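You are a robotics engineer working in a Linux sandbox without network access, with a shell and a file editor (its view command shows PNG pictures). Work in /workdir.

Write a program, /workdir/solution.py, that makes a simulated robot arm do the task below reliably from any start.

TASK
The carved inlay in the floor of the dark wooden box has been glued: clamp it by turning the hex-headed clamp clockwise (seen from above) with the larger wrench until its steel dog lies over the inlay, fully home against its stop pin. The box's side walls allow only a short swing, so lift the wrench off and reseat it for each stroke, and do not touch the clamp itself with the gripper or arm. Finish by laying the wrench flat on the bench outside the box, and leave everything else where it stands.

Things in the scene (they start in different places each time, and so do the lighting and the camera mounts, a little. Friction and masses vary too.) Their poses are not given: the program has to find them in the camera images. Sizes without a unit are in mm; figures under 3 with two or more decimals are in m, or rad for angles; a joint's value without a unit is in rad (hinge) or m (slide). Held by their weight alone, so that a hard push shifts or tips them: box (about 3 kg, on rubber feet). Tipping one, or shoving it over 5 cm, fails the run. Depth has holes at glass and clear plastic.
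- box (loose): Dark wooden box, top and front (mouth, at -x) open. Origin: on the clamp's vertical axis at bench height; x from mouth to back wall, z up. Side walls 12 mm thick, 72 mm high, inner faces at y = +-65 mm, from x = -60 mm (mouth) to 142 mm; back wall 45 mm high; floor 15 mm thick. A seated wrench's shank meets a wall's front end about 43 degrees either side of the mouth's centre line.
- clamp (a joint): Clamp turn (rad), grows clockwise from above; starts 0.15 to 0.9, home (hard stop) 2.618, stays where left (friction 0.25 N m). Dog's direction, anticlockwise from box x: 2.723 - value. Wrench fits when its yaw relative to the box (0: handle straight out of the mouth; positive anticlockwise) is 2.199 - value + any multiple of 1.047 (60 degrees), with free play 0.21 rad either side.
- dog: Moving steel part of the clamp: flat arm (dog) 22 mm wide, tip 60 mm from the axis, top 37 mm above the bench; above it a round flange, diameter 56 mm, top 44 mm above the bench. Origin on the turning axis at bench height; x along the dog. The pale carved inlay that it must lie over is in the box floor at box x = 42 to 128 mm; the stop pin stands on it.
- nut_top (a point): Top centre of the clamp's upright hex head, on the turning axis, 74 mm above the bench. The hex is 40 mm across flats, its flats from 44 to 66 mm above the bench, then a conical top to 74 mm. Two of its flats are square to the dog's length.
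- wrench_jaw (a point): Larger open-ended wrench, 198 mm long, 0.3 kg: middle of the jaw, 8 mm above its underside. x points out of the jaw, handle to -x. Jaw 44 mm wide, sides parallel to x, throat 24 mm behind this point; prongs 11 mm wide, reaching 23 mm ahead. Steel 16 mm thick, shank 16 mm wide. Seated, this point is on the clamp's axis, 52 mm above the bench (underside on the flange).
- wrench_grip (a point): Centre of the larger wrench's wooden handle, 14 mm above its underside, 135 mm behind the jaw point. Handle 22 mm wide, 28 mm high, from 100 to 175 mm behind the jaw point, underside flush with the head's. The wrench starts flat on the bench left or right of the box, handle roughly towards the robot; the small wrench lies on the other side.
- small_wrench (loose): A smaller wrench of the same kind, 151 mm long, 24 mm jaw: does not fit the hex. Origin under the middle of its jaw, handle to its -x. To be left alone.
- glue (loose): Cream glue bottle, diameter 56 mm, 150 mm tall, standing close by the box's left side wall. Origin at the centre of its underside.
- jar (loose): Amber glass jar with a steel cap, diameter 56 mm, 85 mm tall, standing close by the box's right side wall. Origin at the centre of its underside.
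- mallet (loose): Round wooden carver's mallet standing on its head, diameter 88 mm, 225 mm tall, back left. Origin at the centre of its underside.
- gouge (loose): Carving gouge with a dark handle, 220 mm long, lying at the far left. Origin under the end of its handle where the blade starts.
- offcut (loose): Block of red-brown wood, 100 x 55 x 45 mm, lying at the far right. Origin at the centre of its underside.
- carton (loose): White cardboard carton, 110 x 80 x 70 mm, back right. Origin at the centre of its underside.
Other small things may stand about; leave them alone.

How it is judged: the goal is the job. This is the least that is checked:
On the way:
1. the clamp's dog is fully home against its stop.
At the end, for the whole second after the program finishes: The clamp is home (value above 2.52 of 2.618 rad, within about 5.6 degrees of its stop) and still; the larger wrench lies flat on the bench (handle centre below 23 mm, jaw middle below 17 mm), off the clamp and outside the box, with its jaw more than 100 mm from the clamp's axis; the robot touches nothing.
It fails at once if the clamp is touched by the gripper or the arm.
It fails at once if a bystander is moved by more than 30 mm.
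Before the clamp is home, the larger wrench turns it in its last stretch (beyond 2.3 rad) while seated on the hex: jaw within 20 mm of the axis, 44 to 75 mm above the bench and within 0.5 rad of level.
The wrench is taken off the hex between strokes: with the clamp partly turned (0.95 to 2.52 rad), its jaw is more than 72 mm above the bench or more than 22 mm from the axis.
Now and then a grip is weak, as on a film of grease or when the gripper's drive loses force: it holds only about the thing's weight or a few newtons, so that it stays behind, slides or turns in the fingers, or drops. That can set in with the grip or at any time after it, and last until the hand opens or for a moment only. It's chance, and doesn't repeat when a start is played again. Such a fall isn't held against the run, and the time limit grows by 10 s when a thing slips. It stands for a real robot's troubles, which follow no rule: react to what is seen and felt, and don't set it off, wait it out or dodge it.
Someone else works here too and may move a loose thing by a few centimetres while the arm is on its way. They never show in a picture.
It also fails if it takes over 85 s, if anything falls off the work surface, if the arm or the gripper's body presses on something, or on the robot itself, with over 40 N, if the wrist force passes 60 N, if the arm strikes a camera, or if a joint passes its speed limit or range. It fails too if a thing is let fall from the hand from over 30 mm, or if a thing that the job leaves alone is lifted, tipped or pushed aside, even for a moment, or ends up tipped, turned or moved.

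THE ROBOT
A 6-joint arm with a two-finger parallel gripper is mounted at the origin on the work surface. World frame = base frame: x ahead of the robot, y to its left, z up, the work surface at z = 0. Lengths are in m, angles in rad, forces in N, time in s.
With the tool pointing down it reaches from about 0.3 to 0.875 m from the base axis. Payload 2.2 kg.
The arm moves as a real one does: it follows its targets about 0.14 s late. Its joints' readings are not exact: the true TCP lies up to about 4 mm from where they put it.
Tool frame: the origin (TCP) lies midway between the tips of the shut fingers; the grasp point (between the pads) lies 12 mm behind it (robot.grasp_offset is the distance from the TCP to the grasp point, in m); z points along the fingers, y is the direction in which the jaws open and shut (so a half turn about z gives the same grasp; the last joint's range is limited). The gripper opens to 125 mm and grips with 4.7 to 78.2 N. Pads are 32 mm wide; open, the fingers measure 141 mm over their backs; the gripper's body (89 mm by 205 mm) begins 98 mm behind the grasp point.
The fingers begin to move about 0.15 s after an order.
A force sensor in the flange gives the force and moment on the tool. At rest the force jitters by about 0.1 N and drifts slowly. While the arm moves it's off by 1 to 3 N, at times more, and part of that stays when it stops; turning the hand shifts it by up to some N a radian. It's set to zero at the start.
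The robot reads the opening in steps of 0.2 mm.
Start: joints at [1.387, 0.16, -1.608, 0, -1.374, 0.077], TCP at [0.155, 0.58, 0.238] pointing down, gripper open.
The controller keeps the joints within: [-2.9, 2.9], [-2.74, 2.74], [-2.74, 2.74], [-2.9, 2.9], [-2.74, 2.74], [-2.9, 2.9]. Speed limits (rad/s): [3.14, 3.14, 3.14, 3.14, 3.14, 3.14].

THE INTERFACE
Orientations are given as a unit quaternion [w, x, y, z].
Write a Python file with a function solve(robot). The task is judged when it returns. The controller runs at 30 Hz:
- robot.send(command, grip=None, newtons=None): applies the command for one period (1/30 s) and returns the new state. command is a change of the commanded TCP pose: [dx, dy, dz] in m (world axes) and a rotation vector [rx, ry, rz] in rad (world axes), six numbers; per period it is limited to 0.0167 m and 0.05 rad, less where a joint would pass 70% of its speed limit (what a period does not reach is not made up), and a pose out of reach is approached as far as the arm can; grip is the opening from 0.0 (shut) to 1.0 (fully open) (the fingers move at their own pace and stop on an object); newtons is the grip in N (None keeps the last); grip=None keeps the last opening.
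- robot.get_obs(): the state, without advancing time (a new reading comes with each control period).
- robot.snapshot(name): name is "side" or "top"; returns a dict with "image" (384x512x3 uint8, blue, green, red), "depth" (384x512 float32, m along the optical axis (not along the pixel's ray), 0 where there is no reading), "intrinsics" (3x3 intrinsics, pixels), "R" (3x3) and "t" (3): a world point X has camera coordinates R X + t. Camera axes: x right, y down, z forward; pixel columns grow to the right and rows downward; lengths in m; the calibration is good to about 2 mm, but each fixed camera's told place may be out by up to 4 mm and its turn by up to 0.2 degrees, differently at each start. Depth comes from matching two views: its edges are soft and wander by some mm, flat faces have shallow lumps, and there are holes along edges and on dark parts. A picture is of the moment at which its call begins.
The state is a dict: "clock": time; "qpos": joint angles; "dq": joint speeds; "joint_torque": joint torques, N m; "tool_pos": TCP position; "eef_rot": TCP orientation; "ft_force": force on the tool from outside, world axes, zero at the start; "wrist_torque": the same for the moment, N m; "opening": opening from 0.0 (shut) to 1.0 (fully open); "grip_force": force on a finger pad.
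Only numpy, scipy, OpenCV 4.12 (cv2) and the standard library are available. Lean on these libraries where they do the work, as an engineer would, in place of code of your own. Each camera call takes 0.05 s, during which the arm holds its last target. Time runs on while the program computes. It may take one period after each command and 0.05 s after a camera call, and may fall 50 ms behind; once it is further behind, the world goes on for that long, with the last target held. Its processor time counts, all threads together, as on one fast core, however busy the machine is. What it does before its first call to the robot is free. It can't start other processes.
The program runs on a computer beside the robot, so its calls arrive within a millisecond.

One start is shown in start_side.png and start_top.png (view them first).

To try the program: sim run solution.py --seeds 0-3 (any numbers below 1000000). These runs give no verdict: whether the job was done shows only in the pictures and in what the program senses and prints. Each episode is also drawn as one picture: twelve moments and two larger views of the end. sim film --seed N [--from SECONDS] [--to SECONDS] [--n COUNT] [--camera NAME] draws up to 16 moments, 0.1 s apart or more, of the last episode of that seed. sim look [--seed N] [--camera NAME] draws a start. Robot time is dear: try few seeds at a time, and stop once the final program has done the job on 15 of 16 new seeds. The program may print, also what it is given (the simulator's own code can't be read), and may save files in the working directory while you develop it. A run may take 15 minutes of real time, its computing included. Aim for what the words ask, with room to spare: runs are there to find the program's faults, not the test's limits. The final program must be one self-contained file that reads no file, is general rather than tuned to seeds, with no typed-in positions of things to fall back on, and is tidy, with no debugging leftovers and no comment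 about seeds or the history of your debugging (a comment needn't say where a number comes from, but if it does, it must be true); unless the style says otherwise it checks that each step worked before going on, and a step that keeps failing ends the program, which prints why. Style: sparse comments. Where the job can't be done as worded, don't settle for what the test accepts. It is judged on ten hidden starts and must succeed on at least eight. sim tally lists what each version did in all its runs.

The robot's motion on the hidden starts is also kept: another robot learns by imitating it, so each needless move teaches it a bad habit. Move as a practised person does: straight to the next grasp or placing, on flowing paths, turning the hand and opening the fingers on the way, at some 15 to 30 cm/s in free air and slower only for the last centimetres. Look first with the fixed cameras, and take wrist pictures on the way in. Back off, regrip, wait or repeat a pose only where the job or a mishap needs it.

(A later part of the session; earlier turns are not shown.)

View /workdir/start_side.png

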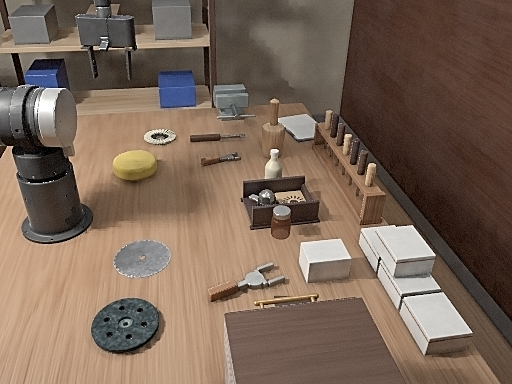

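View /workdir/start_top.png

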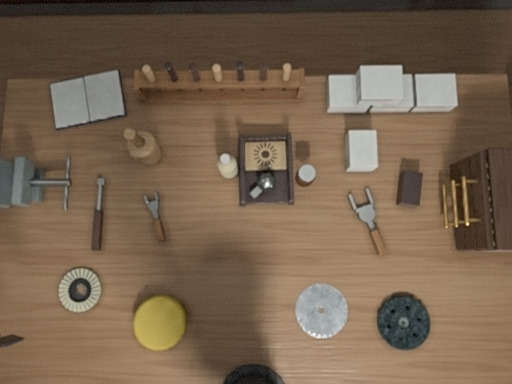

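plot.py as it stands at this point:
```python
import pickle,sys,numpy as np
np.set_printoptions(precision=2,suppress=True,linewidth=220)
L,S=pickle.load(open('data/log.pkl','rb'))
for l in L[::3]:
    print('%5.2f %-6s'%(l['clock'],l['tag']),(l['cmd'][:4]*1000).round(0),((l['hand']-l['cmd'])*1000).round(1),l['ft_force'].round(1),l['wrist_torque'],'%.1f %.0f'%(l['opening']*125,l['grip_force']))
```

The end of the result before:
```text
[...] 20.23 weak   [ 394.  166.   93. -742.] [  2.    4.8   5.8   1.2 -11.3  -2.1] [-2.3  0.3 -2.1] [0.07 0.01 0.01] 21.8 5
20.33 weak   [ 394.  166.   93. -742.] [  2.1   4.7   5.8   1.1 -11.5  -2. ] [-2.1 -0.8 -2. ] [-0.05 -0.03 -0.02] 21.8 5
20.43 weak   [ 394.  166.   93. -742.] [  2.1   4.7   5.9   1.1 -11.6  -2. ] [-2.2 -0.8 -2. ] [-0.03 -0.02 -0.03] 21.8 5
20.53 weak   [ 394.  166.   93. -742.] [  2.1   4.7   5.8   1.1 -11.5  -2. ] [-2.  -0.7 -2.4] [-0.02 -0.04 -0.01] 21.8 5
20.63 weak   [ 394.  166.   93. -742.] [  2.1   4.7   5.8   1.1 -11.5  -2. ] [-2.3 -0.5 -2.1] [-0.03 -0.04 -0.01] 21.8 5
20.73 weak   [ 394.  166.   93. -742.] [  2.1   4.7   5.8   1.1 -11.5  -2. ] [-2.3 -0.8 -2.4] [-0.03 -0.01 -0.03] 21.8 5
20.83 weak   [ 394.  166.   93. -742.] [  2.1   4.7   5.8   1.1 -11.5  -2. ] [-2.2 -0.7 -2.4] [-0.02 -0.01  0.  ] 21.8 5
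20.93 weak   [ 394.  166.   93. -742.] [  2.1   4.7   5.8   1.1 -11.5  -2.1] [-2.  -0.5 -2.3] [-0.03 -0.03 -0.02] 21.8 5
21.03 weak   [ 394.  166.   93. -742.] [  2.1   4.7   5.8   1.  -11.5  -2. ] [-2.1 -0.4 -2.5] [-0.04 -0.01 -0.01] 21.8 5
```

View /workdir/pics/film_15_2.png

```bash
cd /workdir; cat > shots.py <<'E'
import pickle,cv2,numpy as np,sys
L,S=pickle.load(open(sys.argv[1] if len(sys.argv)>1 else 'data/log.pkl','rb'))
o=[]
for d in S[1:]:
    a=np.hstack([cv2.resize(d['top']['image'][100:300,170:420],None,fx=2,fy=2),cv2.resize(d['side']['image'][110:310,130:330],None,fx=2,fy=2)])
    cv2.putText(a,d['tag'],(5,20),0,.7,(0,255,255),2);o.append(a)
if len(o)%2:o.append(o[0]*0)
cv2.imwrite('pics/shots.png',np.vstack([np.hstack(o[i:i+2]) for i in range(0,len(o),2)]))
E
python3 shots.py
```

View /workdir/pics/shots.png

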